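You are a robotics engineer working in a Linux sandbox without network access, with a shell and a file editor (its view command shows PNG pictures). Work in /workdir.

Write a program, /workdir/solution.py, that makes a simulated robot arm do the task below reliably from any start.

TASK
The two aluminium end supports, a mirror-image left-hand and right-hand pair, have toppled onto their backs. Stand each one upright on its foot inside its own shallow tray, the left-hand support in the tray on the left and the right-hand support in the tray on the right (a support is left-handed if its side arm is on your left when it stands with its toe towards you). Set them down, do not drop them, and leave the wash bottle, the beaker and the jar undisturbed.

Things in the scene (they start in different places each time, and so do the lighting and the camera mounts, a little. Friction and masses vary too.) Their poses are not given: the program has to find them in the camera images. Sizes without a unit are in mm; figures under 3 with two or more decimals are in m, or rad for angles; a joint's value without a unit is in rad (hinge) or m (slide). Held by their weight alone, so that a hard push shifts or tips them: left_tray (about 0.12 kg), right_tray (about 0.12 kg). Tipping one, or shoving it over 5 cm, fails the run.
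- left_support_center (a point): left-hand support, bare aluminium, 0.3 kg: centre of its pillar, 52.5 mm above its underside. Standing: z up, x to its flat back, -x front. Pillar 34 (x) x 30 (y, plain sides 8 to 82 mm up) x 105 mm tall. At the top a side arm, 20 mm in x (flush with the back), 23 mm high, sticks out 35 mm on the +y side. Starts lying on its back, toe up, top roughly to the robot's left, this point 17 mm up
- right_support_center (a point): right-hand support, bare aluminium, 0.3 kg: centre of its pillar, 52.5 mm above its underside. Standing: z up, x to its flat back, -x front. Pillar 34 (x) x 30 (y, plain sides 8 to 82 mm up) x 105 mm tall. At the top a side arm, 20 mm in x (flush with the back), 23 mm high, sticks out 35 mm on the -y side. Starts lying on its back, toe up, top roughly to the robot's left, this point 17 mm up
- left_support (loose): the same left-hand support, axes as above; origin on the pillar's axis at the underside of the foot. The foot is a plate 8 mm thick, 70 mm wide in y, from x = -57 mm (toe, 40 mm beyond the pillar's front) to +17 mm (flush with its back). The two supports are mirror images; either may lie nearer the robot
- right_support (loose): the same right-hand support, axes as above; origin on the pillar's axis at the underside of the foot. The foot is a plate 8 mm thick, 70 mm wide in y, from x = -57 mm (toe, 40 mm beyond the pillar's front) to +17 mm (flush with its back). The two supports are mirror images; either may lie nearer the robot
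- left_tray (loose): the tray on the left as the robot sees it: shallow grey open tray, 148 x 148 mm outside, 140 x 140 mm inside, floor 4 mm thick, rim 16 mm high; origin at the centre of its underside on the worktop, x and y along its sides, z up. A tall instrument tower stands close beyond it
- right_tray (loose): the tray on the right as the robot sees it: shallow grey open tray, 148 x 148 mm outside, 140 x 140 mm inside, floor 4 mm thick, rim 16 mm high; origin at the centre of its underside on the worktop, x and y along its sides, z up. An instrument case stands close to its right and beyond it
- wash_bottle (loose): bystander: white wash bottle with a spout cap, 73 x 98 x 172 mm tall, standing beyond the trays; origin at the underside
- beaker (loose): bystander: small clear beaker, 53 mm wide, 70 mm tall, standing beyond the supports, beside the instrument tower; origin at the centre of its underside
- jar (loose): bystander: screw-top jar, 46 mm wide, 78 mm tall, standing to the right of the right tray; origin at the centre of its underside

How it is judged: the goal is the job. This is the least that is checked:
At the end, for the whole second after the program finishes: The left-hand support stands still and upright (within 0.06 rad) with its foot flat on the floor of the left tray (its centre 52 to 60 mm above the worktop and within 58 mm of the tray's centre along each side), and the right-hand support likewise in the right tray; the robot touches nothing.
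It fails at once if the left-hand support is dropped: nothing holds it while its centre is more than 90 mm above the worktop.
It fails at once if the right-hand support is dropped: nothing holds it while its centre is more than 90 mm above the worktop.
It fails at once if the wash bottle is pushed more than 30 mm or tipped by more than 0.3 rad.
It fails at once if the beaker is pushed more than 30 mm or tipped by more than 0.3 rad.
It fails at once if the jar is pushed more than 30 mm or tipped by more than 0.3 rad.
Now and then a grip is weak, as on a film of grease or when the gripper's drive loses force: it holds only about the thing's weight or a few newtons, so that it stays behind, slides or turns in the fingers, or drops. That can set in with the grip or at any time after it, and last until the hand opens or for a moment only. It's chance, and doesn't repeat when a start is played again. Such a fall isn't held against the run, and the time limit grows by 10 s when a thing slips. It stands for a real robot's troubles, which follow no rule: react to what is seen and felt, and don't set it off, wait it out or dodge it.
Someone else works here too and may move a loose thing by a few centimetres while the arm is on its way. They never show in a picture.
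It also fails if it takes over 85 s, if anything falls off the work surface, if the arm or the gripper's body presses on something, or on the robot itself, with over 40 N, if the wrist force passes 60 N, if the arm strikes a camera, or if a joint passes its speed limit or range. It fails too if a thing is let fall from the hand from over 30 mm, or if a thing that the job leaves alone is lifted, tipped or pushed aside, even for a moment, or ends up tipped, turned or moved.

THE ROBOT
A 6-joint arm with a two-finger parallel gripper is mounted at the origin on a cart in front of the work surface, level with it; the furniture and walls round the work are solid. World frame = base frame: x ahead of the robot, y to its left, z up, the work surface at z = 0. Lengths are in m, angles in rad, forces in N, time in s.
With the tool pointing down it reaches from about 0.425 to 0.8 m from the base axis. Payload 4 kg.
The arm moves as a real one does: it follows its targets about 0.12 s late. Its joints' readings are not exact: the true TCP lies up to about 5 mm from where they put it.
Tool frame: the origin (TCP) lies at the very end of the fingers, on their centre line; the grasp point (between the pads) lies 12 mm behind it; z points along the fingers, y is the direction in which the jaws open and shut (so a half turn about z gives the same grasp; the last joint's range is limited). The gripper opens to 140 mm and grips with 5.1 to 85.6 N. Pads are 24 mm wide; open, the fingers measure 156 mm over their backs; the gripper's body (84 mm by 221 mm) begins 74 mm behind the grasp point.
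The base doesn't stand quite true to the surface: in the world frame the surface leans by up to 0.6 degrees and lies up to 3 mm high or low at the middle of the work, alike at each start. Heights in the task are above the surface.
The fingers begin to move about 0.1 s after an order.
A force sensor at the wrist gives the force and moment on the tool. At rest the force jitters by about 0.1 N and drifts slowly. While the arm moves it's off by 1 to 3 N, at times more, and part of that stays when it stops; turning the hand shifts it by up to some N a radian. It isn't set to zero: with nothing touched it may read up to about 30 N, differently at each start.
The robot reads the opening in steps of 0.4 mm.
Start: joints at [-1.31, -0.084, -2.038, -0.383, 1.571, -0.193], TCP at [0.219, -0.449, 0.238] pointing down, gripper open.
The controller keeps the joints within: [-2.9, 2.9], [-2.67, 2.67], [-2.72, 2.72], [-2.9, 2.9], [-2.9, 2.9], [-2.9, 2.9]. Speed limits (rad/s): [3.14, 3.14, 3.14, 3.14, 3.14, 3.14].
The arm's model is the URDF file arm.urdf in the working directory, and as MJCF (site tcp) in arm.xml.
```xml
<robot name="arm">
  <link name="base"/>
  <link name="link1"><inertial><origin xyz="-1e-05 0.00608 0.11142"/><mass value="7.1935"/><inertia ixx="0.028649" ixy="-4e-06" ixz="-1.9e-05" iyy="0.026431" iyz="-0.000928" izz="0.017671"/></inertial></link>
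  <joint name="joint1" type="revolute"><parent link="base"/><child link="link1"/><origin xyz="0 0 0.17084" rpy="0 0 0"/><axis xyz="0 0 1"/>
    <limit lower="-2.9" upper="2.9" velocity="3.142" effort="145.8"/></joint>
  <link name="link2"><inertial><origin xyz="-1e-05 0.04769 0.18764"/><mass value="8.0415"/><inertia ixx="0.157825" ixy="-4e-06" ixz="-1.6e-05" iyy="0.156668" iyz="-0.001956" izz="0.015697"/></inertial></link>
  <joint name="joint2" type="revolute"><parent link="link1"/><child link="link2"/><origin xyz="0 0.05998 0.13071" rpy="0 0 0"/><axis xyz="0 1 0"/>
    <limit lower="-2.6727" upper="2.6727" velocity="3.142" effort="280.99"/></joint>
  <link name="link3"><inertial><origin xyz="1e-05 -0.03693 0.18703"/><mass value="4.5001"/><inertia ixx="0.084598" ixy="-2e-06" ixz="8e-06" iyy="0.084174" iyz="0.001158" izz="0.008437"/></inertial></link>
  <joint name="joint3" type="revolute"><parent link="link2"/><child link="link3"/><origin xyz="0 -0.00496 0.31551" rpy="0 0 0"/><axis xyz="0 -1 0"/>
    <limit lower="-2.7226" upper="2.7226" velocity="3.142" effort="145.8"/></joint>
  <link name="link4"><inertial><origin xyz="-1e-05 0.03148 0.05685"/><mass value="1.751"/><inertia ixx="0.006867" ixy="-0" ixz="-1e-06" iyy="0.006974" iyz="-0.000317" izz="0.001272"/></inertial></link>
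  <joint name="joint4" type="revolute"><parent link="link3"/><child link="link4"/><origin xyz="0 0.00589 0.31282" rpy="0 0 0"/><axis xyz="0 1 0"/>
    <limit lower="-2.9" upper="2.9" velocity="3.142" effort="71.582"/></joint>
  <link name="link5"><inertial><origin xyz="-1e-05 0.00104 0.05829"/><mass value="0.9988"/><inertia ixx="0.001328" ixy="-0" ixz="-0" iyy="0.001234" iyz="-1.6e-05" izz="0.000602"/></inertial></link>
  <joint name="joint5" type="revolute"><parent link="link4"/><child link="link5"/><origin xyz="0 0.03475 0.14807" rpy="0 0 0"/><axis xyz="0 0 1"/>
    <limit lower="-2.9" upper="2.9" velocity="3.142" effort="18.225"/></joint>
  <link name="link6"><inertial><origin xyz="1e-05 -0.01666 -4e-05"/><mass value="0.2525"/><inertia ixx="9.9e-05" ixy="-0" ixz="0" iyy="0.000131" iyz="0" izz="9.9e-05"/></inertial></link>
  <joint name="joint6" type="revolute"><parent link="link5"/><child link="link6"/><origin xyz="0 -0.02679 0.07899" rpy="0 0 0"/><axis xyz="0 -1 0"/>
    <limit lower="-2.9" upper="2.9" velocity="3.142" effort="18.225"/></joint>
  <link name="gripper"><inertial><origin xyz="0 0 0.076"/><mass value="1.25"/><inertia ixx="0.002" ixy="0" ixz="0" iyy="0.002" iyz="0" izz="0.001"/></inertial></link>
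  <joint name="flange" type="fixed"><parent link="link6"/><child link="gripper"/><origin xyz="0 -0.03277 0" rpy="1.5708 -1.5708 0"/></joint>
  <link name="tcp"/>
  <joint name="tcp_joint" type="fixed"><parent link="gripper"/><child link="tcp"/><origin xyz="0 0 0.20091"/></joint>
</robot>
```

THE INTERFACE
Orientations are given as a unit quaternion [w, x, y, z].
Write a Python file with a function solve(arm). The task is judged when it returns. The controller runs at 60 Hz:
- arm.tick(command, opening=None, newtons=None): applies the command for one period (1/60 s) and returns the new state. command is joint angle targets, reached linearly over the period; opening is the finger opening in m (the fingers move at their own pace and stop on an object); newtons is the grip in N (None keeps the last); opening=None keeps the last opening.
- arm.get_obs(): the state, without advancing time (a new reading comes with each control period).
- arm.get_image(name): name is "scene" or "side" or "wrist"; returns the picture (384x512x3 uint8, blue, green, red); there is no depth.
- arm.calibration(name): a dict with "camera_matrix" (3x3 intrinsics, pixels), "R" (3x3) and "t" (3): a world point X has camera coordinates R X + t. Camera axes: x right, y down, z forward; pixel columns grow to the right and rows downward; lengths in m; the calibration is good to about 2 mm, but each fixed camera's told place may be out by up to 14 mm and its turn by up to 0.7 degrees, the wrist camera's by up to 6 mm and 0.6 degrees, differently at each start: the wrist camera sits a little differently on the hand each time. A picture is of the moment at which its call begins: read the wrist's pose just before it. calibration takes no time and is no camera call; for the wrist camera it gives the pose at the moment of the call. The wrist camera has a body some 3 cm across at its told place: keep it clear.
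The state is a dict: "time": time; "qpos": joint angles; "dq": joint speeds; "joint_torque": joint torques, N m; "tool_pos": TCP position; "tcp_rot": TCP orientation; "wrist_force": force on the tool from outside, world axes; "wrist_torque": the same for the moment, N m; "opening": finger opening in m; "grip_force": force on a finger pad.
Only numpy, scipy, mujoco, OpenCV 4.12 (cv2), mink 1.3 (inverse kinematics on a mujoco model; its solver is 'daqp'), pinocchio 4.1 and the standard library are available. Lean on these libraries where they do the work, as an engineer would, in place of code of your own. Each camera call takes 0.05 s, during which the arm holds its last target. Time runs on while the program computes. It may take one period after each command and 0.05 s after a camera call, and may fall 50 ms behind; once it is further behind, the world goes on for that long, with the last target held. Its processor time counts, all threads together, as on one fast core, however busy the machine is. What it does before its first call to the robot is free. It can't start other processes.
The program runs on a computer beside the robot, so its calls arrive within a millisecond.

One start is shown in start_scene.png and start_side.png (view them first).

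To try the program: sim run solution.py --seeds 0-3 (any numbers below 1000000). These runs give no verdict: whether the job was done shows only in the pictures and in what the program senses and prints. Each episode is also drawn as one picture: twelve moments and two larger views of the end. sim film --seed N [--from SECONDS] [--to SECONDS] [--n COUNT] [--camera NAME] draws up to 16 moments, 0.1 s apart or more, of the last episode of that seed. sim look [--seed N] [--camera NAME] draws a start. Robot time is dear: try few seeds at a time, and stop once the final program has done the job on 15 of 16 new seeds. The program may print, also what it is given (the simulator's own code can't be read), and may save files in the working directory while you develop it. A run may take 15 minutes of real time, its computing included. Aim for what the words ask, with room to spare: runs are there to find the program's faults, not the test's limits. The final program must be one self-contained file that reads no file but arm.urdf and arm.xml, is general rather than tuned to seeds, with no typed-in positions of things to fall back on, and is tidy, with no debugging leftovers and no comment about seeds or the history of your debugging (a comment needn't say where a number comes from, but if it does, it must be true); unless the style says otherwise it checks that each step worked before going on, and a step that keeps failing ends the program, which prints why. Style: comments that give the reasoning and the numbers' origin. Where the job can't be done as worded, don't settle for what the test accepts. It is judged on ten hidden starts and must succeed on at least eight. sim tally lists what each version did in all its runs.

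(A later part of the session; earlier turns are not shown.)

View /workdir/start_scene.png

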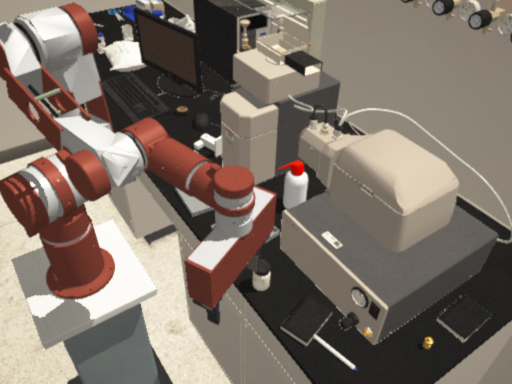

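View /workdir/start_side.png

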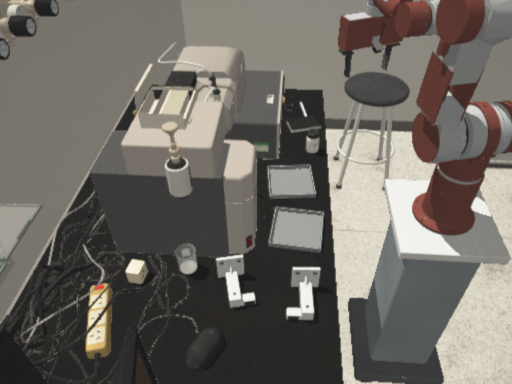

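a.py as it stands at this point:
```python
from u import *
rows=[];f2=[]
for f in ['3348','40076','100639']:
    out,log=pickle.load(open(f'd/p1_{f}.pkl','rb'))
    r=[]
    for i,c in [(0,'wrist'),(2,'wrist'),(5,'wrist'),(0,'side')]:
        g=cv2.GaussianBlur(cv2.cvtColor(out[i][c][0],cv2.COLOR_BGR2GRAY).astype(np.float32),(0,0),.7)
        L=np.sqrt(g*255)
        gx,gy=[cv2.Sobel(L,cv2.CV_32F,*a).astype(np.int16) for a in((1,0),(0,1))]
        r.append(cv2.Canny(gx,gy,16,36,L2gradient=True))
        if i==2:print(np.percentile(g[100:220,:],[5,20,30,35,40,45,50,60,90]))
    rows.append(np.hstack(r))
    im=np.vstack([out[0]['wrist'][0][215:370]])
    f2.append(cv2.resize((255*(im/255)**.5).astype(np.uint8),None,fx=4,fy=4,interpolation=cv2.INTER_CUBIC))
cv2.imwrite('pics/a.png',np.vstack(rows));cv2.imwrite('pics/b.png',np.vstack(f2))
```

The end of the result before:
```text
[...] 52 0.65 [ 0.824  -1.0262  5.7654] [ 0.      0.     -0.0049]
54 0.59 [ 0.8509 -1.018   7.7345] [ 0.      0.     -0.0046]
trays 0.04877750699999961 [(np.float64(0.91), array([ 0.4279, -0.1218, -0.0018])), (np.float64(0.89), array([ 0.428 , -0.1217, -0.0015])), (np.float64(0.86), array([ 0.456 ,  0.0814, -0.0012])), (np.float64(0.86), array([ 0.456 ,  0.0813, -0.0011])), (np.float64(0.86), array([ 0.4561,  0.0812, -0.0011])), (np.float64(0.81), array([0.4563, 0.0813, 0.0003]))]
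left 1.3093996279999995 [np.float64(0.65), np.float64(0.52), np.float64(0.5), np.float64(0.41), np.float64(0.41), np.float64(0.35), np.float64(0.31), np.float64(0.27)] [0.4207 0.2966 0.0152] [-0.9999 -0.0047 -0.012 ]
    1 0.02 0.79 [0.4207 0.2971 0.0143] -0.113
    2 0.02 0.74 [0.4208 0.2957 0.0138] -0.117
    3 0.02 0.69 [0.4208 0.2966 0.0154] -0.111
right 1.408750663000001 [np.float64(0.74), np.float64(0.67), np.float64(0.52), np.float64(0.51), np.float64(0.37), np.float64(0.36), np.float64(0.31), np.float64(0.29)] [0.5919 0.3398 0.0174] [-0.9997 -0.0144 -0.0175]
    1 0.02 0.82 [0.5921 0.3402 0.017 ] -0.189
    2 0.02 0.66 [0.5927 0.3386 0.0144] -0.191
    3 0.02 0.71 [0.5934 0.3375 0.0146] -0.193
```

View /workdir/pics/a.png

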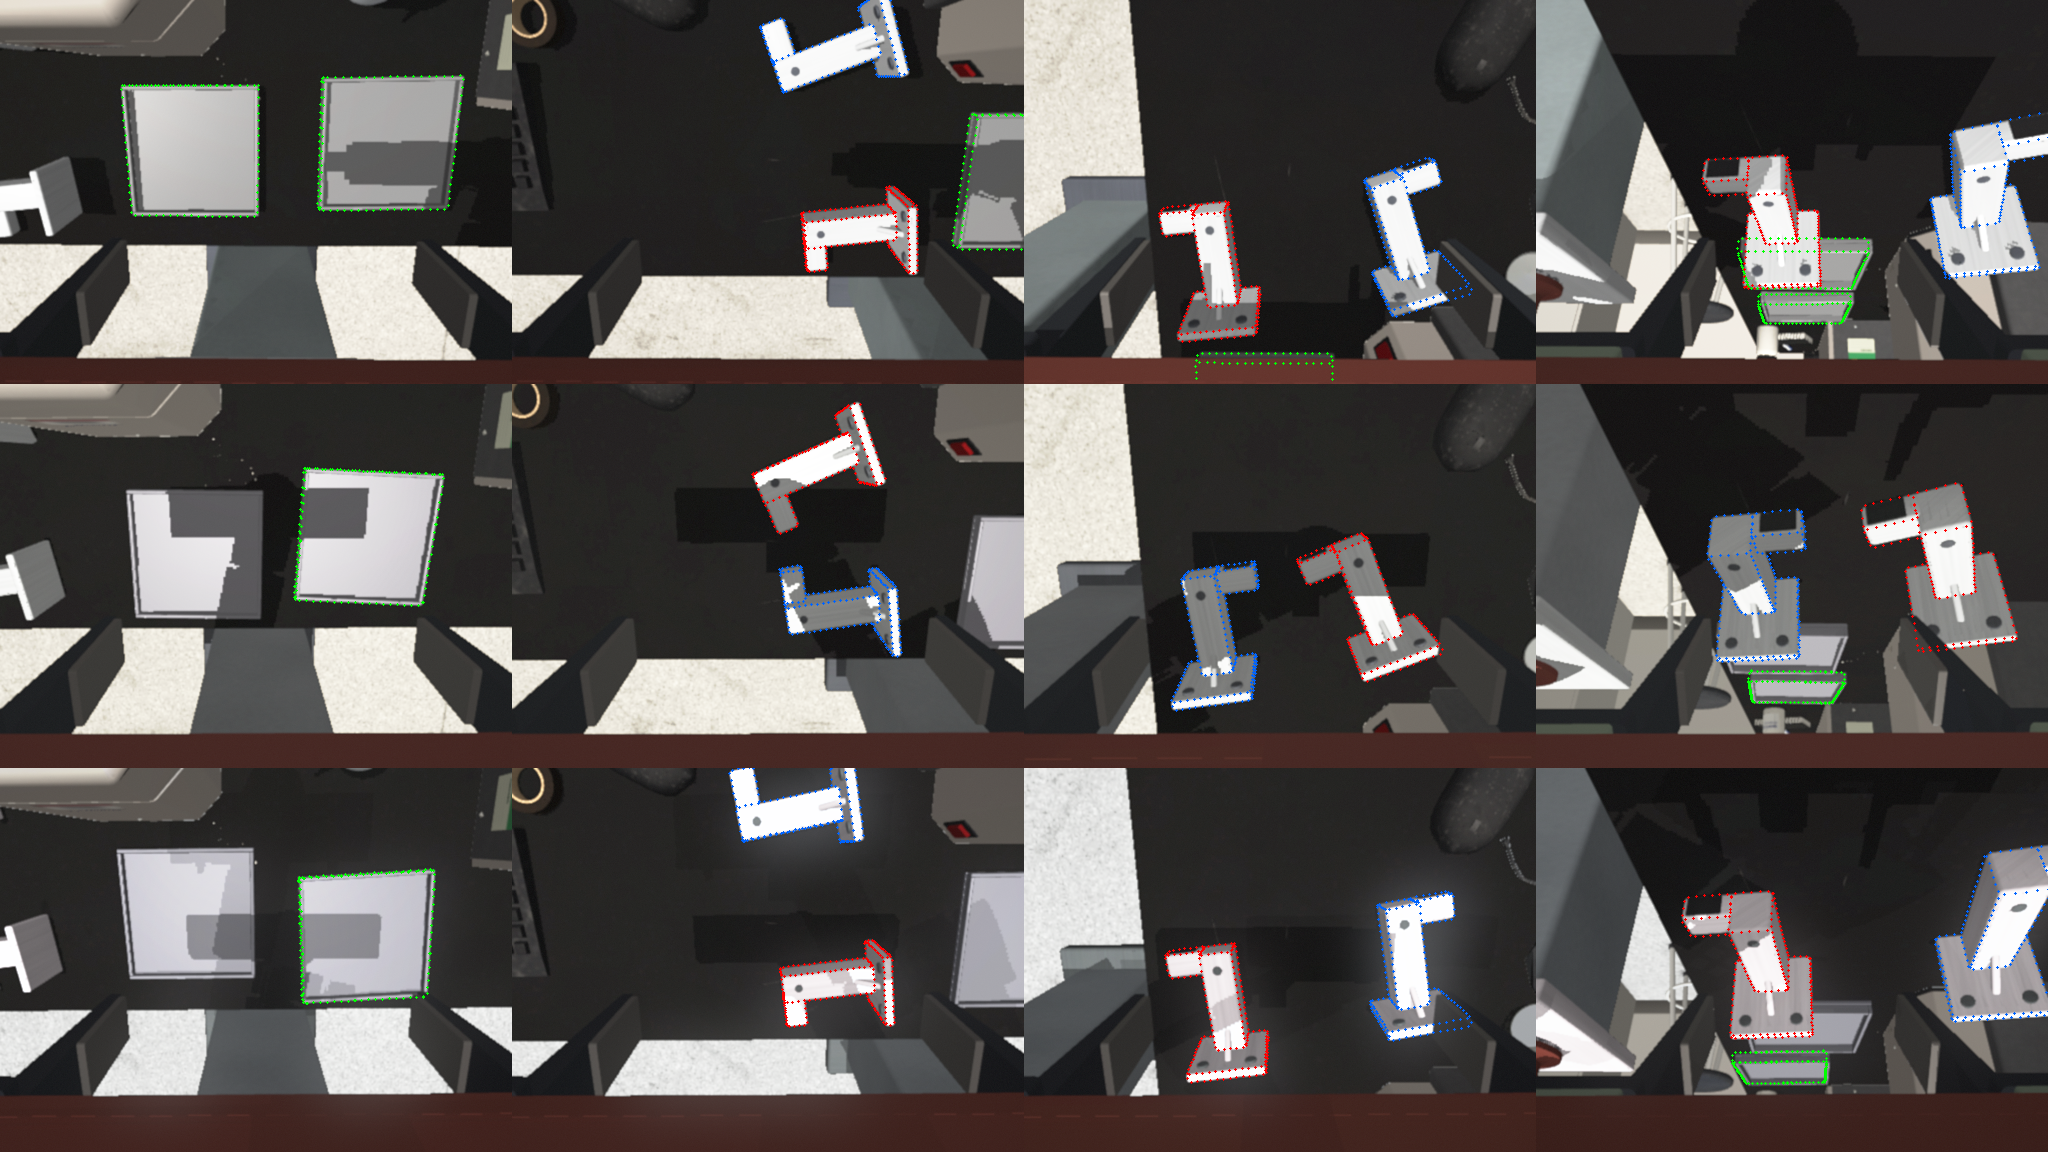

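```bash
cd /workdir; sed -i 's/(-52, 0)/(-50, 0)/; /^from scipy.ndimage/d' s1.py; cat > s2.py <<'E'

SEEN = 0.45   # least match believed; a right fit gives about 0.6 to 0.9

# Bystanders: radius and height in mm, the fixed camera that sees each, and the part of
# the bench (x range, y range) in which the task says to look for it.
BYSTANDERS = {"wash bottle": (36, 172, "scene", (0.56, 0.76), (-0.20, 0.03)),
              "beaker": (26, 70, "side", (0.65, 0.82), (0.24, 0.42)),
              "jar": (23, 78, "scene", (0.35, 0.49), (-0.40, -0.22))}


# ----------------------------------------------------------- clearance model

# The model files hold no shapes, so these were sized by drawing them over the pictures.
ARM_PARTS = {
    "base": [cylinder((0, 0, 0), (0, 0, 240), 70), box((-150, 150), (-150, 150), (-30, 0))],
    "link1": [cylinder((0, -75, 131), (0, 60, 131), 70)],
    "link2": [cylinder((0, 0, 0), (0, 125, 0), 70), cylinder((0, 60, 0), (0, 60, 316), 55)],
    "link3": [cylinder((0, -50, 0), (0, -45, 313), 50), cylinder((0, -100, 313), (0, 0, 313), 47)],
    "link4": [cylinder((0, 0, 0), (0, 75, 0), 45), cylinder((0, 35, 0), (0, 35, 200), 42)],
    "link5": [cylinder((0, 50, 79), (0, -85, 79), 40)],
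    "gripper": [box((-42, 42), (-111, 111), (15, 115)), box((60, 102), (-28, 12), (0, 42))],  # and camera
}
FURNITURE = [box((557, 660), (45, 215), (0, 280)),      # tower, front
             box((620, 1000), (45, 225), (0, 280)),     # tower, body
             box((635, 900), (45, 240), (0, 470)),      # tower, top
             box((690, 790), (220, 310), (220, 440)),   # cup on the tower's side
             box((505, 950), (-610, -220), (0, 152)),   # instrument case
             box((620, 950), (-540, -220), (0, 340)),   # its hood
             box((575, 700), (445, 560), (0, 40)),      # mouse
             box((380, 640), (610, 1050), (0, 30)),     # keyboard
             box((640, 720), (560, 1050), (0, 360))]    # monitor
TOWER_CORNER_Y = 0.22                                   # routes bend here to round the tower
FREE_X, FREE_Y = (0.34, 0.68), (-0.24, 0.54)            # the open strip of the worktop
GAP = 0.012        # kept from everything: twice the arm's own 5 mm error, and a little
NEAR_GAP = 0.003   # kept by the hand from things it has just measured from close by
AMPLE = 0.020      # more room than this beyond the gap is not worth seeking
JOINT_LIMITS = np.array([2.9, 2.67, 2.72, 2.9, 2.9, 2.9]) - 0.06
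TRAYS = ("left tray", "right tray")
LOW_THINGS = ("worktop", *TRAYS, "left", "right")


class Cell:
    """The arm's kinematics, where things are believed to be, and the room between them."""

    def __init__(self):
        self.arm = mink.Configuration(mujoco.MjModel.from_xml_path("arm.xml"))
        self.task = mink.FrameTask("tcp", "site", position_cost=1.0, orientation_cost=0.3, lm_damping=0.01)
        self.where = {"worktop": pose()}   # a thing whose place is not known is absent
        self.held = None                   # (which support, its pose in the tool frame)

        loose = {"worktop": [box((330, 1100), (-700, 1500), (-300, 0))], **SUPPORT_PARTS,
                 **{name: TRAY_PARTS for name in TRAYS}}
        for name, (radius, height, *_) in BYSTANDERS.items():  # widened by a fixed camera's error
            loose[name] = [cylinder((0, 0, 0), (0, 0, height), radius + 20)]
        spec = mujoco.MjSpec.from_file("arm.xml")
        for name in ("base", "furniture", *loose):
            spec.worldbody.add_body(name=name, mocap=name in loose)
        fingers = {"finger a": 1, "finger b": -1}
        for name, side in fingers.items():
            body = spec.body("gripper").add_body(name=name, pos=spec.site("tcp").pos)
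            body.add_joint(type=mujoco.mjtJoint.mjJNT_SLIDE, axis=(0, side, 0))
        solids = {**ARM_PARTS, "furniture": FURNITURE, **loose,
                  **{name: [finger_part(side)] for name, side in fingers.items()}}
        for name, parts in solids.items():
            for i, part in enumerate(parts):
                spec.add_mesh(name=f"{name} {i}", uservert=part.ravel())
                spec.body(name).add_geom(type=mujoco.mjtGeom.mjGEOM_MESH, meshname=f"{name} {i}")
        self.model = spec.compile()
        self.data = mujoco.MjData(self.model)
        self.mocap = {name: self.model.body(name).mocapid[0] for name in loose}
        self.owner = [self.model.body(b).name for b in self.model.geom_bodyid]
        self.chain = {**{name: i for i, name in enumerate(ARM_PARTS)}, **dict.fromkeys(fingers, 6)}
        self.pair_cache = {}

    def tool_at(self, q):
        self.arm.update(q)
        return self.arm.get_transform_frame_to_world("tcp", "site").as_matrix()

    def joints_for(self, tool, guess=None):
        """Joint angles for a tool pose, elbow and wrist bent as at the start; None if there are none."""
        fresh = guess is None
        if fresh:
            swing = np.arctan2(*backed_off(tool, 0.26)[1::-1, 3]) - 0.2  # towards the wrist
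            guess = np.array([swing, 0.2, -1.9, -0.5, 1.57, swing - np.arctan2(tool[0, 1], -tool[1, 1])])
        self.arm.update(guess)
        self.task.set_target(mink.SE3.from_matrix(tool))
        for _ in range(15):
            step = mink.solve_ik(self.arm, [self.task], 1.0, "daqp", damping=1e-6, limits=[])
            size = np.abs(step).max()
            self.arm.integrate_inplace(step, 0.5 / max(size, 0.5))
            if size < 2e-3:
                q = (self.arm.q + np.pi) % (2 * np.pi) - np.pi if fresh else self.arm.q
                usable = (np.abs(q) < JOINT_LIMITS).all() and q[2] < -0.25 and np.sin(q[4]) > 0.25
                return q if usable else None
        return None

    def pairs(self, near, touching):
        """Rows of geom, geom, and the gap to keep between them."""
        held = self.held and self.held[0]
        key = held, near, touching
        if key not in self.pair_cache:
            chain, rows = {**self.chain, held: 6}, []
            for (i, a), (j, b) in itertools.permutations(enumerate(self.owner), 2):
                # Links fewer than three apart are kept off each other by the joint limits.
                if chain.get(a, 0) - chain.get(b, 0) >= 3 and not (a == held and b in touching):
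                    rows.append((i, j, NEAR_GAP if near and chain[a] == 6 and b in LOW_THINGS else GAP))
            self.pair_cache[key] = [np.array(column) for column in zip(*rows)]
        return self.pair_cache[key]

    def room(self, q, opening, near=False, touching=()):
        """Least distance to spare beyond the gaps, up to AMPLE; negative if too close."""
        if q is None:
            return -np.inf
        model, data, where = self.model, self.data, dict(self.where)
        if self.held:
            where[self.held[0]] = self.tool_at(q) @ self.held[1]
        for name, i in self.mocap.items():
            T = where[name] if name in where else pose(-5 * UP)
            data.mocap_pos[i] = T[:3, 3]
            mujoco.mju_mat2Quat(data.mocap_quat[i], T[:3, :3].ravel())
        data.qpos[:] = *q, opening / 2, opening / 2
        mujoco.mj_kinematics(model, data)
        # Bounding boxes first, exact distances only for the pairs that may matter.
        axes = data.geom_xmat.reshape(-1, 3, 3)
        middle = data.geom_xpos + np.einsum("gij,gj->gi", axes, model.geom_aabb[:, :3])
        half = np.einsum("gij,gj->gi", np.abs(axes), model.geom_aabb[:, 3:])
        a, b, gap = self.pairs(near, touching)
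        close = (np.abs(middle[a] - middle[b]) - half[a] - half[b]).max(1) < gap + AMPLE
        return min([AMPLE] + [mujoco.mj_geomDistance(model, data, i, j, 0.1, None) - g
                              for i, j, g in zip(a[close], b[close], gap[close])])

    def path(self, q0, q1, corners=(), is_clear=lambda q: True):
        """Joint path taking the TCP straight through the corners; None if it is blocked.

        The hand turns as it would in a plain joint move, but not while it only rises or sinks
        on the way to or from a corner.
        """
        points = np.array([self.tool_at(q0)[:3, 3], *corners, self.tool_at(q1)[:3, 3]])
        legs = np.diff(points, axis=0)
        share = np.linalg.norm(legs[:, :2], axis=1)
        share[len(legs) // 2] += 1e-3
        share /= share.sum()
        samples = []
        for start, leg, part, done in zip(points, legs, share, np.cumsum(share) - share):
            n = int(max(np.linalg.norm(leg) / 0.012, part * np.abs(q1 - q0).max() / 0.1)) + 1
            samples += [(start + leg * k / n, q0 + (q1 - q0) * (done + part * k / n)) for k in range(1, n + 1)]
        path = np.tile(q0, (len(samples) + 1, 1))
        for i in sorted(range(len(samples)), key=lambda i: i % 8):  # spread out, to fail early
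            point, guess = samples[i]
            q = self.joints_for(pose(point, self.tool_at(guess)[:3, :3]), guess)
            if q is None or not is_clear(q):
                return None
            path[i + 1] = q
        return path if np.abs(np.diff(path, axis=0)).max() < 0.4 else None

    def route(self, q0, q1, opening):
        """The lowest clear path, straight or round the tower; None if there is none."""
        least = min(0, self.room(q0, opening), self.room(q1, opening)) - 0.001
        (x0, y0, z0), (x1, y1, z1) = self.tool_at(q0)[:3, 3], self.tool_at(q1)[:3, 3]
        bends = [[]]
        if min(y0, y1) < TOWER_CORNER_Y:
            y = min(TOWER_CORNER_Y, max(y0, y1))
            bends += [[(x, y)] for x in (0.45, 0.43, 0.41)]
        for rise in (0, 0.02, 0.04, 0.06, 0.09, 0.13, 0.18, 0.25):
            for bend, overhead in itertools.product(bends, ([], [(x1, y1)])):
                corners = [(x, y, max(z0, z1) + rise) for x, y in [(x0, y0), *bend, *overhead]]
                path = self.path(q0, q1, corners, lambda q: self.room(q, opening) >= least)
                if path is not None:
                    return path
        return None


# -------------------------------------------------------------------- motion

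RATE = 60
OPEN = 0.14
GRIP_NEWTONS = 60   # twenty times the weight, so that the support cannot swing between the pads
EMPTY = 0.022       # the pillar is 30 mm at its narrowest: a smaller opening does not hold it
LAG_TICKS = 8       # the arm runs 0.12 s behind its targets


class Robot:
    """Smooth, watched motion, the gripper and the cameras."""

    def __init__(self, arm, cell):
        self.arm, self.cell = arm, cell
        self.state = arm.get_obs()
        self.q = np.array(self.state["qpos"])
        self.matrix, camera = self.calibration("wrist")
        self.mount = np.linalg.inv(self.tool) @ camera

    @property
    def tool(self):
        R = Rotation.from_quat(self.state["tcp_rot"], scalar_first=True).as_matrix()
        return pose(self.state["tool_pos"], R)

    @property
    def opening(self):
        return self.state["opening"]

    def tick(self, q, opening=None):
        self.q = q
        self.state = self.arm.tick(q, opening, GRIP_NEWTONS)
        return np.array(self.state["wrist_force"])

    def follow(self, path, speed, rate=1.5, newtons=20):
        """Run a path within speed (m/s) and rate (rad/s). Returns True if a touch cut it short."""
        points = np.array([self.cell.tool_at(q)[:3, 3] for q in path])
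        seconds = np.maximum(np.linalg.norm(np.diff(points, axis=0), axis=1) / speed,
                             np.abs(np.diff(path, axis=0)).max(1) / rate)
        times = np.append(0, np.cumsum(seconds + 1e-6))
        window = np.hanning(int(np.clip(100 * speed, 10, 28)))  # rounds off starts, stops and corners
        clock = np.arange(-len(window), times[-1] * RATE + len(window) + LAG_TICKS + 3) / RATE
        targets = np.column_stack([np.convolve(np.interp(clock, times, joint), window / window.sum(), "valid")
                                   for joint in path.T])
        zero = np.mean([self.tick(self.q) for _ in range(3)], axis=0)  # the sensor has no fixed zero
        force = np.zeros(3)
        for i, q in enumerate(targets):
            force += 0.5 * (self.tick(q) - zero - force)
            if np.linalg.norm(force) > newtons:
                for back in targets[max(0, i - LAG_TICKS):i][::-1]:  # to where the arm was at the touch
                    self.tick(back)
                for _ in range(LAG_TICKS):
                    self.tick(self.q)
                return True
            if self.cell.held and self.opening < EMPTY:
                for k in i + np.cumsum(np.linspace(1, 0, 12)):  # brake along the path
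                    self.tick(np.array([np.interp(k, np.arange(len(targets)), joint) for joint in targets.T]))
                raise Setback("the support slipped out of the fingers")
        return False

    def travel(self, q):
        """Go to q by a clear route, more gently with a support in the hand."""
        path = None if q is None else self.cell.route(self.q, q, self.opening)
        if path is None:
            raise Setback("no clear route")
        speed, rate = (0.25, 1.6) if self.cell.held else (0.5, 2.0)
        if self.follow(path, speed, rate):
            raise Setback("the arm met something on its way")

    def slide(self, tool, speed, newtons=20):
        """A short straight move. Returns True if a touch cut it short."""
        q = self.cell.joints_for(tool, self.q)
        path = None if q is None else self.cell.path(self.q, q)
        if path is None:
            raise Setback("a straight move is out of reach")
        return self.follow(path, speed, newtons=newtons)

    def jaws(self, opening):
        """Move the fingers and wait until they have arrived or stand still."""
        readings = []
        for _ in range(2 * RATE):
            self.tick(self.q, opening)
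            readings.append(self.opening)
            if abs(self.opening - opening) < 0.002 or (len(readings) > 15 and np.ptp(readings[-7:]) < 0.0005):
                break

    def calibration(self, name):
        told = self.arm.calibration(name)
        return np.array(told["camera_matrix"]), np.linalg.inv(pose(told["t"], told["R"]))

    def fixed_view(self, name):
        return View(self.arm.get_image(name), *self.calibration(name))

    def correct_mount(self):
        """The pads' place in the tool frame is known, so where they appear gives the mount's error."""
        view = View(self.arm.get_image("wrist"), self.matrix, self.mount)
        fits = [refine(PAD_SHAPE, [view], pose(), (0.003, 0.003, 0.003, 0, 0, 0.005), rounds=12) for _ in range(3)]
        merit, error = max(fits, key=lambda fit: fit[0])
        if merit > SEEN:
            self.mount = np.linalg.inv(error) @ self.mount
        else:
            print("The pads were not recognised; using the wrist camera's told mount.")

    def look(self):
        self.state = self.arm.get_obs()
        view = View(self.arm.get_image("wrist"), self.matrix, self.tool @ self.mount)
        view.free[322:] = 0  # the gripper's body fills the bottom of the picture
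        return view.without([finger_part(s) + (0, s * self.opening / 2, 0) for s in (1, -1)], self.tool)


# ------------------------------------------------------------------- the job

STANDOFF = 0.08   # back along the fingers: their tips are then some 20 mm clear of the support
HOVER = 0.028     # above the set-down: the rim stands 12 mm over the tray's floor, plus GAP
RELEASE = 0.06    # opening that frees the pillar by 13 mm or more on each side
# TCP places, hand down, from which the wrist camera covers the open strip with overlap.
STATIONS = [pose(p, turn("x", np.pi)) for p in ((0.47, -0.07, 0.27), (0.47, 0.13, 0.27), (0.53, 0.35, 0.27))]
MAX_SETBACKS = 6


def grasp_choices():
    """Tool poses in a support's frame, the preferred first, each with its half-turned twin.

    The grasp point is near the centre of mass, 46 mm up and 5 mm in front of the pillar's axis.
    It is held 8 mm towards the hand, which leaves 8 mm under the fingertips at a 45 degree lean.
    Jaws shutting from front to back grip higher up, clear of the rib above the toe.
    """
    for lean in np.radians([45, 35, 55, 20, 70, 90, 0, -20]):
        for side in np.radians([0, 180, 90, -90]):
            across_sides = abs(np.cos(side)) > 0.5
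            R = turn("z", side) @ turn("y", np.pi / 2 + lean)
            point = turn("z", side) @ ((-0.008, 0, -0.005) if across_sides else (-0.003, 0, 0.010))
            yield [pose(point + 0.012 * R[:, 2], R @ turn("z", twin)) for twin in (0, np.pi)]


def foot_margin(support, tray):
    """Least distance from the foot's corners to the inside of the tray's rim."""
    corners = apply(np.linalg.inv(tray) @ support, SUPPORT_PARTS["left"][1])
    return TRAY_INSIDE - np.abs(corners[:, :2]).max()


def lowest_point(hand, T):
    return apply(T, np.vstack(SUPPORT_PARTS[hand]))[:, 2].min()


class Job:
    def __init__(self, arm):
        self.cell = Cell()
        self.where = self.cell.where
        self.robot = Robot(arm, self.cell)

    # ---- finding things

    def find_bystanders(self):
        views = {camera: self.robot.fixed_view(camera) for camera in ("scene", "side")}
        for name, (radius, height, camera, *region) in BYSTANDERS.items():
            # Only the lowest 125 mm of the wash bottle are round.
            shape = Shape([cylinder((0, 0, 0), (0, 0, min(height, 125)), radius)], 0.004, bright=False)
            self.where[name] = search(shape, [views[camera]], scattered([pose()], *region, [0]),
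                                      (0.005, 0.005, 0, 0, 0, 0))[0][1]

    def survey(self, stations, trials):
        """Look down from the stations; find the trays, and each support among trials(hand)."""
        robot, views = self.robot, []
        robot.jaws(OPEN if self.cell.room(robot.q, OPEN) >= 0 else robot.opening)
        if difference(robot.tool, stations[0])[0] > difference(robot.tool, stations[-1])[0]:
            stations = stations[::-1]
        for station in stations:
            robot.travel(self.cell.joints_for(station))
            robot.jaws(OPEN)
            views.append(robot.look())

        # A support also half fits its mirror image, so the two are chosen together.
        fits = [search(shape, views, trials(hand), LOOSE, keep=10) for hand, shape in SUPPORT_SHAPES.items()]
        couples = [(a, b) for a, b in itertools.product(*fits) if difference(a[1], b[1])[0] > 0.04]
        if not couples:
            raise Setback("the two supports were not told apart")
        for hand, (_, T) in zip(SUPPORT_SHAPES, max(couples, key=lambda c: c[0][0] + c[1][0])):
            merit, T = refine(SUPPORT_SHAPES[hand], views, T, np.multiply(LOOSE, 0.5))
            if merit < SEEN - 0.1:  # several views never agree as well as one
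                raise Setback(f"the {hand}-hand support was not found")
            self.where[hand] = T
            views = [view.without(SUPPORT_PARTS[hand], T) for view in views]

        trays = []
        for _ in TRAYS:
            merit, T = search(TRAY_SHAPE, views, scattered([pose()], FREE_X, FREE_Y, span(0.75, 0.15)), FLAT)[0]
            if merit < SEEN - 0.1:
                raise Setback("a tray was not found")
            trays.append(T)
            views = [view.without(TRAY_PARTS, T) for view in views]
        self.where.update(zip(TRAYS, sorted(trays, key=lambda T: -T[1, 3])))

    def sight_support(self, hand):
        """Measure a support afresh from where the hand is. Returns how far off it was."""
        shape, before, views = SUPPORT_SHAPES[hand], self.where[hand], [self.robot.look()]
        start = before.copy()
        for rest in RESTS[hand]:  # a face lying flat fixes the tilt better than a picture can
            tilt = Rotation.align_vectors([UP], [before[:3, :3] @ rest[2, :3]])[0]
            if tilt.magnitude() < 0.06:
                start[:3, :3] = tilt.as_matrix() @ before[:3, :3]
        merit, T = max([refine(shape, views, start, FLAT), *search(shape, views, around(start), FLAT)],
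                       key=lambda fit: fit[0])
        if merit < SEEN:
            raise Setback(f"the {hand}-hand support is not as expected")
        self.where[hand] = T
        distance, angle = difference(before, T)
        return distance + 0.05 * angle  # a turn counts as the shift of the pillar's ends

    def sight_tray(self, hand, view):
        """Measure the tray afresh past the held support. Returns how far off it was."""
        name = f"{hand} tray"
        before = self.where[name]
        views = [view.without(SUPPORT_PARTS[hand], self.robot.tool @ self.cell.held[1])]
        stayed = refine(TRAY_SHAPE, views, before, np.multiply(FLAT, 0.4))
        moved = search(TRAY_SHAPE, views, around(before), (0.005, 0.005, 0, 0, 0, 0.07))[0]
        merit, T = moved if moved[0] > stayed[0] + 0.08 else stayed
        if merit < SEEN:
            raise Setback(f"the {name} is not as expected")
        self.where[name] = T
        return difference(before, T)[0]

    def has_slipped(self, view):
        """Measure how the support sits in the fingers: it can only slide and turn along the pads."""
        hand, grip = self.cell.held
        tool, shape = self.robot.tool, SUPPORT_SHAPES[hand]
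        before, axes = tool @ grip, tool[:3, :3]
        spread = np.array([0.004, 0.001, 0.004, 0, 0.08, 0])
        trials = (nudged(before, grid(x=span(0.04, 0.008), z=span(0.04, 0.008), ry=angle), axes)
                  for angle in span(1.8, 0.15))
        stayed = refine(shape, [view], before, spread / 2, axes)
        moved = search(shape, [view], trials, spread, axes=axes)[0]
        merit, T = moved if moved[0] > stayed[0] + 0.05 else stayed
        if merit < SEEN - 0.1:
            raise Setback("the support was not recognised in the fingers")
        distance, angle = difference(before, T)
        if distance < 0.005 and angle < 0.07:  # within what one picture can tell
            return False
        self.cell.held = hand, np.linalg.inv(tool) @ T
        print(f"The {hand}-hand support moved {1000 * distance:.0f} mm and {angle:.2f} rad in the fingers.")
        return True

    def is_home(self, hand):
        """Upright on its tray's floor. On the rim it would lean by 0.16 rad at least (12 in 74 mm)."""
        T, tray = self.where[hand], self.where[f"{hand} tray"]
        height = T[2, 3] - tray[2, 3] - TRAY_FLOOR - CENTRE_HEIGHT
        offset = np.abs((np.linalg.inv(tray) @ T)[:2, 3]).max()
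        return T[2, 2] > np.cos(0.1) and abs(height) < 0.008 and foot_margin(T, tray) > 0 and offset < 0.05

    # ---- choosing

    def room_at(self, T, surface):
        """Room for setting the held support down at T, and the joints hovering over it."""
        cell = self.cell
        tool = T @ np.linalg.inv(cell.held[1])
        q = cell.joints_for(tool) if tool[2, 2] < -0.2 else None
        room = cell.room(q, RELEASE, touching=("worktop", surface))
        if room < 0:
            return room, None
        above, away = (cell.joints_for(other, q) for other in (shifted(tool, HOVER * UP), backed_off(tool, STANDOFF)))
        return min(room, *(cell.room(other, RELEASE, touching=LOW_THINGS) for other in (above, away))), above

    def tray_place(self, q_from):
        """(pose, hovering joints) for the held support in its tray, far from both rim and obstacles."""
        name = f"{self.cell.held[0]} tray"
        tray = self.where[name]

        def rate(yaw, shift):
            R = turn("z", yaw)
            T = pose(tray[:3, 3] - R @ FOOT_MIDDLE + (shift, 0, TRAY_FLOOR + CENTRE_HEIGHT), R)
            room, q = self.room_at(T, name)
            if room < 0:
                return -np.inf, None
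            return room + 0.3 * foot_margin(T, tray) - 0.002 * np.abs(q - q_from).sum(), (T, q)

        for shifts in ([0], [-0.01, 0.01]):  # off centre only if the centre is out of reach
            place = max((rate(yaw, shift) for yaw in np.radians(np.arange(0, 360, 10)) for shift in shifts),
                        key=lambda option: option[0])[1]
            if place:
                return place
        return None

    def worktop_place(self, turns, close_to):
        """(pose, hovering joints) on bare worktop, for the first (resting pose, yaw) that has room."""
        spots = [close_to[:2], *itertools.product((0.45, 0.51, 0.57), (0.28, 0.35, 0.42))]
        spots.sort(key=lambda spot: np.linalg.norm(spot - close_to[:2]))
        for (rest, yaw), spot in itertools.product(turns, spots):
            T = pose((*spot, 0), turn("z", yaw)) @ rest
            room, q = self.room_at(T, "worktop")
            if room >= 0:
                return T, q
        return None

    def grasps(self, hand):
        """Yield (grasp, opening, joints) for every way of getting at the support as it now lies."""
        cell, T = self.cell, self.where[hand]
        self.where["worktop"] = pose(min(0, lowest_point(hand, T)) * UP)  # it is not quite at z = 0
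        for twins in grasp_choices():
            options = []
            for grasp in twins:
                q = cell.joints_for(T @ grasp) if (T @ grasp)[2, 2] < -0.4 else None
                if q is None:
                    continue
                way_in = [q] + [cell.joints_for(backed_off(T @ grasp, STANDOFF * k / 3), q) for k in (1, 2, 3)]
                for opening in (0.09, RELEASE):
                    if all(cell.room(step, opening, near=True) >= 0 for step in way_in):
                        options.append((grasp, opening, q))
                        break
            yield from sorted(options, key=lambda option: abs(option[2][5]))

    def plan(self, hand, direct):
        """(grasp, opening, place): into the tray if direct, else to where it is easier to grip."""
        T = self.where[hand]
        rest = max(RESTS[hand], key=lambda rest: rest[2, :3] @ T[2, :3])
        for grasp, opening, q in self.grasps(hand):
            self.cell.held = hand, np.linalg.inv(grasp)
            if direct:
                place = self.tray_place(q)
            else:  # on the same face, its top turned towards the robot's left
                place = self.worktop_place([(rest, yaw) for yaw in (0.2, 0.6, -0.3, 1.2, -1.2)], T[:3, 3])
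            self.cell.held = None
            if place:
                return grasp, opening, place
        return None

    # ---- acting

    def pick_up(self, hand, grasp, opening):
        robot, cell = self.robot, self.cell
        robot.jaws(opening)
        for _ in range(4):  # look before going in and before shutting: it may have been moved
            robot.travel(cell.joints_for(backed_off(self.where[hand] @ grasp, STANDOFF)))
            if self.sight_support(hand) > 0.008:
                continue
            tool = self.where[hand] @ grasp
            if cell.room(cell.joints_for(tool, robot.q), opening, near=True) < -NEAR_GAP:
                raise Setback("no room is left for the chosen grasp")
            if robot.slide(backed_off(tool, 0.010), 0.1, newtons=10) or robot.slide(tool, 0.03, newtons=8):
                raise Setback("the fingers met something on the way in")
            if self.sight_support(hand) < 0.008:
                break
            robot.slide(backed_off(tool, STANDOFF), 0.15)
        else:
            raise Setback(f"the {hand}-hand support is never where it was last seen")

        robot.jaws(0)
        if not EMPTY < robot.opening < 0.038:
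            raise Setback("the fingers did not shut on the pillar")
        cell.held = hand, np.linalg.inv(grasp)
        if robot.slide(shifted(tool, HOVER * UP), 0.08):
            raise Setback("the support caught on something")
        if self.has_slipped(robot.look()):
            raise Setback("the grip did not hold on lifting")

    def turn_in_place(self, q_goal):
        """Turn the hand as it will be at q_goal while still low over the spot the support came from."""
        robot, cell = self.robot, self.cell
        goal = cell.tool_at(q_goal)
        for rise in (0.02, 0.04, 0.06):
            q = cell.joints_for(pose((*robot.tool[:2, 3], goal[2, 3] + rise), goal[:3, :3]), q_goal)
            if cell.room(q, robot.opening) >= 0 and cell.route(robot.q, q, robot.opening) is not None:
                robot.travel(q)
                if self.has_slipped(robot.look()):
                    raise Setback("the grip did not hold in the turn")
                return

    def bring_to_tray(self, hand, place):
        """Hover over the tray, aiming anew while the tray or the grip has shifted. Returns the pose to set."""
        for _ in range(4):
            self.robot.travel(place[1])
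            view = self.robot.look()
            slipped = self.has_slipped(view)
            if self.sight_tray(hand, view) < 0.005 and not slipped:
                return place[0]
            place = self.tray_place(self.robot.q)
            if not place:
                break
        raise Setback(f"the support cannot be stood in the {hand} tray with this grip")

    def set_down(self, T):
        """Lower the held support to T until the wrist feels it land, then let go and draw back."""
        robot, (hand, grip) = self.robot, self.cell.held
        tool = T @ np.linalg.inv(grip)
        # Slowly, as the arm runs on for 0.12 s; 10 mm past covers the arm's and the worktop's errors.
        landed = (robot.slide(shifted(tool, 0.008 * UP), 0.025, newtons=6)
                  or robot.slide(shifted(tool, -0.010 * UP), 0.010, newtons=4.5))
        if not landed:  # a weak grip gives way before the landing can be felt
            self.has_slipped(robot.look())
            if lowest_point(hand, robot.tool @ self.cell.held[1]) > lowest_point(hand, T) + 0.005:
                raise Setback("the support did not land")
        self.where[hand] = T
        self.let_go()

    def let_go(self):
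        robot, cell = self.robot, self.cell
        cell.held = None
        robot.jaws(max(RELEASE, robot.opening))
        least = min(0, cell.room(robot.q, robot.opening, near=True))
        for tool in (backed_off(robot.tool, STANDOFF), shifted(robot.tool, STANDOFF * UP)):
            if cell.room(cell.joints_for(tool, robot.q), robot.opening, near=True) >= least:
                robot.slide(tool, 0.15)
                return

    def put_aside(self):
        """Set the held support on the worktop, on whichever face takes the least turning."""
        hand, grip = self.cell.held
        T = self.robot.tool @ grip
        turns = sorted(itertools.product(RESTS[hand], np.radians(np.arange(0, 360, 20))),
                       key=lambda option: difference(T, pose(R=turn("z", option[1])) @ option[0])[1])
        place = self.worktop_place([(rest, yaw) for rest, yaw in turns if rest[2, 2] > -0.9][:30], T[:3, 3])
        if not place:
            raise Stop("there is nowhere to set the support down")
        if difference(T, place[0])[1] > 0.3 or np.linalg.norm((T - place[0])[:2, 3]) > 0.005:
            self.robot.travel(place[1])
            self.has_slipped(self.robot.look())
            T = self.robot.tool @ self.cell.held[1]
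        self.set_down(shifted(T, -lowest_point(hand, T) * UP))

    def advance(self):
        """Handle one support; the right first, so that none has to be carried over a standing one."""
        for direct, hand in itertools.product((True, False), ("right", "left")):
            plan = None if self.is_home(hand) else self.plan(hand, direct)
            if plan:
                break
        else:
            raise Setback("no grasp has room")
        grasp, opening, place = plan
        self.pick_up(hand, grasp, opening)
        if direct:
            if self.where[hand][1, 3] > TOWER_CORNER_Y:
                self.turn_in_place(place[1])
            self.set_down(self.bring_to_tray(hand, place))
        else:
            self.robot.travel(place[1])
            if self.has_slipped(self.robot.look()):
                raise Setback("the grip did not hold on the way")
            self.set_down(place[0])
        self.sight_support(hand)

    def recover(self):
        """Empty the hand, then find the supports wherever and however they lie."""
        if self.cell.held and self.robot.opening > EMPTY:
            self.put_aside()
        elif self.robot.tool[2, 3] < 0.2:  # low enough to have a support between the fingers
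            self.let_go()
        self.cell.held = None
        yaws = np.radians(np.arange(0, 360, 15))
        self.survey(STATIONS, lambda hand: scattered(RESTS[hand], FREE_X, FREE_Y, yaws))

    def run(self):
        self.robot.correct_mount()
        self.find_bystanders()
        for setbacks in range(MAX_SETBACKS):
            try:
                if setbacks:
                    self.recover()
                else:
                    self.survey(STATIONS, lambda hand: scattered([ON_BACK], FREE_X, FREE_Y, span(1.2, 0.2)))
                for _ in range(6):  # three moves for each support are more than any lie calls for
                    if all(map(self.is_home, SUPPORT_PARTS)):
                        self.survey(STATIONS[:2], lambda hand: around(self.where[hand]))
                        if all(map(self.is_home, SUPPORT_PARTS)):
                            return
                    self.advance()
                raise Setback("the supports are still not in their trays")
            except Setback as setback:
                reason = setback
                print(f"Setback at {self.robot.state['time']:.1f} s: {reason}.")
        raise Stop(f"{MAX_SETBACKS} setbacks, the last being that {reason}")


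def solve(arm):
    try:
        Job(arm).run()
        print("Both supports were seen standing in their trays.")
    except Stop as stop:
        print(f"Giving up: {stop}.")
E
cat > hooks.py <<'E'

# ---------------- development hooks
import pickle, time, sys
np.set_printoptions(precision=4,suppress=True,linewidth=170)
REC={'looks':[],'ticks':[]}
def wrap(cls,name,show):
    f=getattr(cls,name)
    def g(self,*a,**k):
        r=f(self,*a,**k); s=show(self,r,*a)
        if s is not None: print('%.1f'%(REC['ticks'][-1]['time'] if REC['ticks'] else 0),name,s)
        return r
    setattr(cls,name,g)
BEST=[0]
_refine=refine
def refine(*a,**k):
    r=_refine(*a,**k);BEST.append(round(float(r[0]),2));return r
def best():
    b=max(BEST);BEST[:]=[0];return b
def ps(T):return '%s up%s yaw%.0f'%((T[:3,3]*1000).round(),T[2,:3].round(2),np.degrees(np.arctan2(T[1,1],T[0,1]))-90)
wrap(Robot,'tick',lambda s,r,*a:REC['ticks'].append(s.state))
wrap(Robot,'correct_mount',lambda s,r:(best(),s.mount[:3,3],REC.update(mount=s.mount,K=s.matrix)))
wrap(Job,'find_bystanders',lambda s,r:(best(),[s.where[n][:2,3] for n in BYSTANDERS]))
wrap(Job,'survey',lambda s,r,*a:str(BEST[-8:])+str(best())+''.join('\n      %s %s'%(n,ps(s.where[n])) for n in ('left','right',*TRAYS))+' margins %s'%[round(1000*foot_margin(s.where[h],s.where[h+' tray'])) for h in('left','right')])
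wrap(Job,'sight_support',lambda s,r,h:(h,best(),round(r*1000),ps(s.where[h])))
wrap(Job,'sight_tray',lambda s,r,*a:(best(),round(r*1000)))
wrap(Job,'has_slipped',lambda s,r,*a:(best(),r,round(s.robot.state['grip_force']),s.robot.opening))
wrap(Job,'plan',lambda s,r,*a:(a,r and (r[0][:3,2],r[1],ps(r[2][0]),r[2][1])))
wrap(Robot,'slide',lambda s,r,t,*a:('touch, short by mm',((s.tool-t)[:3,3]*1000).round(1)) if r else None)
_solve=solve
class Spy:
    def __init__(s,a):s.a=a
    def __getattr__(s,n):return getattr(s.a,n)
    def get_image(s,n):
        o=s.a.get_obs();k=s.a.calibration(n);im=s.a.get_image(n);REC['looks'].append((n,o,k,im));return im
def solve(arm):
    try:_solve(Spy(arm))
    finally:
        n='d/r_%d.pkl'%int(abs(REC['looks'][0][1]['wrist_force'][0])*1e4);print(n);pickle.dump(REC,open(n,'wb'))
E
cat > mk.sh <<'E'
cat s1.py s2.py > solution.py; cat solution.py hooks.py > dev.py
E
sh mk.sh; cat > t2.py <<'E'
# offline kinematic dry run: perfect perception, fake arm
import sys,time
from solution import *
import solution as S
np.set_printoptions(precision=3,suppress=True,linewidth=170)
class Arm:
    def __init__(s):s.c=C0;s.q=np.array([-1.31,-.084,-2.038,-.383,1.571,-.193]);s.t=0;s.o=.14;s.log=[]
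    def get_obs(s):
        T=s.c.tool_at(s.q);return dict(time=s.t,qpos=s.q,tool_pos=T[:3,3],tcp_rot=Rotation.from_matrix(T[:3,:3]).as_quat(scalar_first=True),wrist_force=np.zeros(3),opening=s.o,grip_force=60)
    def tick(s,q,o=None,n=None):
        assert abs(q-s.q).max()*60<2.5
        s.q=q;s.t+=1/60
        if o is not None:s.o=max(o,.03)
        r=s.get_obs();s.log.append([*r['tool_pos'],s.o]);return r
    def calibration(s,n):return dict(camera_matrix=np.eye(3),R=np.eye(3),t=np.zeros(3))
C0=Cell()
Job.sight_support=lambda s,h:0;Job.sight_tray=lambda s,*a:0;Job.has_slipped=lambda s,*v:False;Robot.look=lambda s:None
def trial(seed,wild):
    r=np.random.default_rng(seed);U=r.uniform;a=Arm();a.q=C0.joints_for(STATIONS[-1]);j=Job(a);w=j.where
    w['left tray']=pose((U(.41,.475),U(.06,.12),0),turn('z',U(-.15,.15)));w['right tray']=pose((U(.41,.48),U(-.145,-.095),0),turn('z',U(-.15,.15)))
    w['jar']=pose((.4,-.29,0));w['beaker']=pose((.72,.29,0));w['wash bottle']=pose((.64,-.09,0))
    hs=list(r.permutation(['left','right']))
    w[hs[0]]=pose((U(.39,.44),U(.27,.33),0),turn('z',U(-.3,.45)))@ON_BACK;w[hs[1]]=pose((U(.55,.61),U(.3,.37),0),turn('z',U(-.3,.45)))@ON_BACK
    info=''
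    if wild:
        w['right']=pose(w['right tray'][:3,3]+[0,-.02,.0565],turn('z',-1.4));k=r.choice([0,1,2,4,5]);yaw=U(-3.14,3.14)
        p=(U(.42,.58),U(.29,.38),0) if r.random()<.6 else w['left tray'][:3,3]+[0,0,.006]
        w['left']=pose(p,turn('z',yaw))@RESTS['left'][k];info=(k,np.array(p),round(yaw,1))
    t=time.process_time();n=0
    try:
        while not all(map(j.is_home,hs)) and n<5:j.advance();n+=1
        res='ok'
    except (Setback,Stop) as e:res='FAIL '+str(e)
    L=np.array(a.log+[[1,0,0,0]]);L=L[L[:,3]<.04]
    print(seed,hs[0],res,n,'t %.1f cpu %.1f'%(a.t,time.process_time()-t),'held zmax %.3f xmin %.3f'%(L[:,2].max(),L[:,0].min()),info)
for s in range(int(sys.argv[1]),int(sys.argv[2])):trial(s,len(sys.argv)>3)
E
OPENBLAS_NUM_THREADS=1 python3 t2.py 0 24
```

```text
0 left FAIL no grasp has room 1 t 13.5 cpu 0.2 held zmax 0.111 xmin 0.415 
1 right FAIL no clear route 0 t 6.9 cpu 0.4 held zmax 0.091 xmin 0.407 
2 left FAIL no clear route 0 t 4.4 cpu 0.2 held zmax 0.043 xmin 0.584 
3 right FAIL no clear route 0 t 6.8 cpu 0.4 held zmax 0.091 xmin 0.395 
4 left FAIL no grasp has room 1 t 12.9 cpu 0.4 held zmax 0.091 xmin 0.400 
5 right FAIL no clear route 1 t 22.1 cpu 0.5 held zmax 0.111 xmin 0.398 
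6 right ok 2 t 29.9 cpu 0.6 held zmax 0.153 xmin 0.404 
7 right FAIL no clear route 1 t 21.8 cpu 0.7 held zmax 0.168 xmin 0.412 
8 right ok 2 t 28.6 cpu 0.9 held zmax 0.263 xmin 0.409 
9 right FAIL no grasp has room 1 t 16.9 cpu 0.5 held zmax 0.341 xmin 0.415 
10 right FAIL no clear route 1 t 15.7 cpu 0.4 held zmax 0.341 xmin 0.434 
11 left FAIL no clear route 0 t 7.1 cpu 0.2 held zmax 0.093 xmin 0.574 
12 left FAIL no clear route 0 t 4.7 cpu 0.3 held zmax 0.042 xmin 0.548 
13 right FAIL no clear route 1 t 14.6 cpu 0.5 held zmax 0.091 xmin 0.396 
14 left ok 2 t 28.8 cpu 0.4 held zmax 0.133 xmin 0.428 
15 left FAIL no room is left for the chosen grasp 0 t 1.6 cpu 0.0 held zmax 0.000 xmin 1.000 
16 right FAIL no clear route 2 t 36.5 cpu 1.2 held zmax 0.329 xmin 0.437 
17 left FAIL no clear route 1 t 13.2 cpu 0.6 held zmax 0.256 xmin 0.426 
18 left ok 2 t 26.0 cpu 0.4 held zmax 0.133 xmin 0.416 
19 right FAIL no grasp has room 1 t 14.4 cpu 0.3 held zmax 0.091 xmin 0.411 
20 right FAIL no clear route 0 t 7.6 cpu 0.5 held zmax 0.111 xmin 0.440 
21 left FAIL no room is left for the chosen grasp 0 t 1.5 cpu 0.1 held zmax 0.000 xmin 1.000 
22 left FAIL no clear route 0 t 4.3 cpu 0.3 held zmax 0.045 xmin 0.587 
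23 right FAIL no clear route 0 t 7.1 cpu 0.2 held zmax 0.148 xmin 0.401
```

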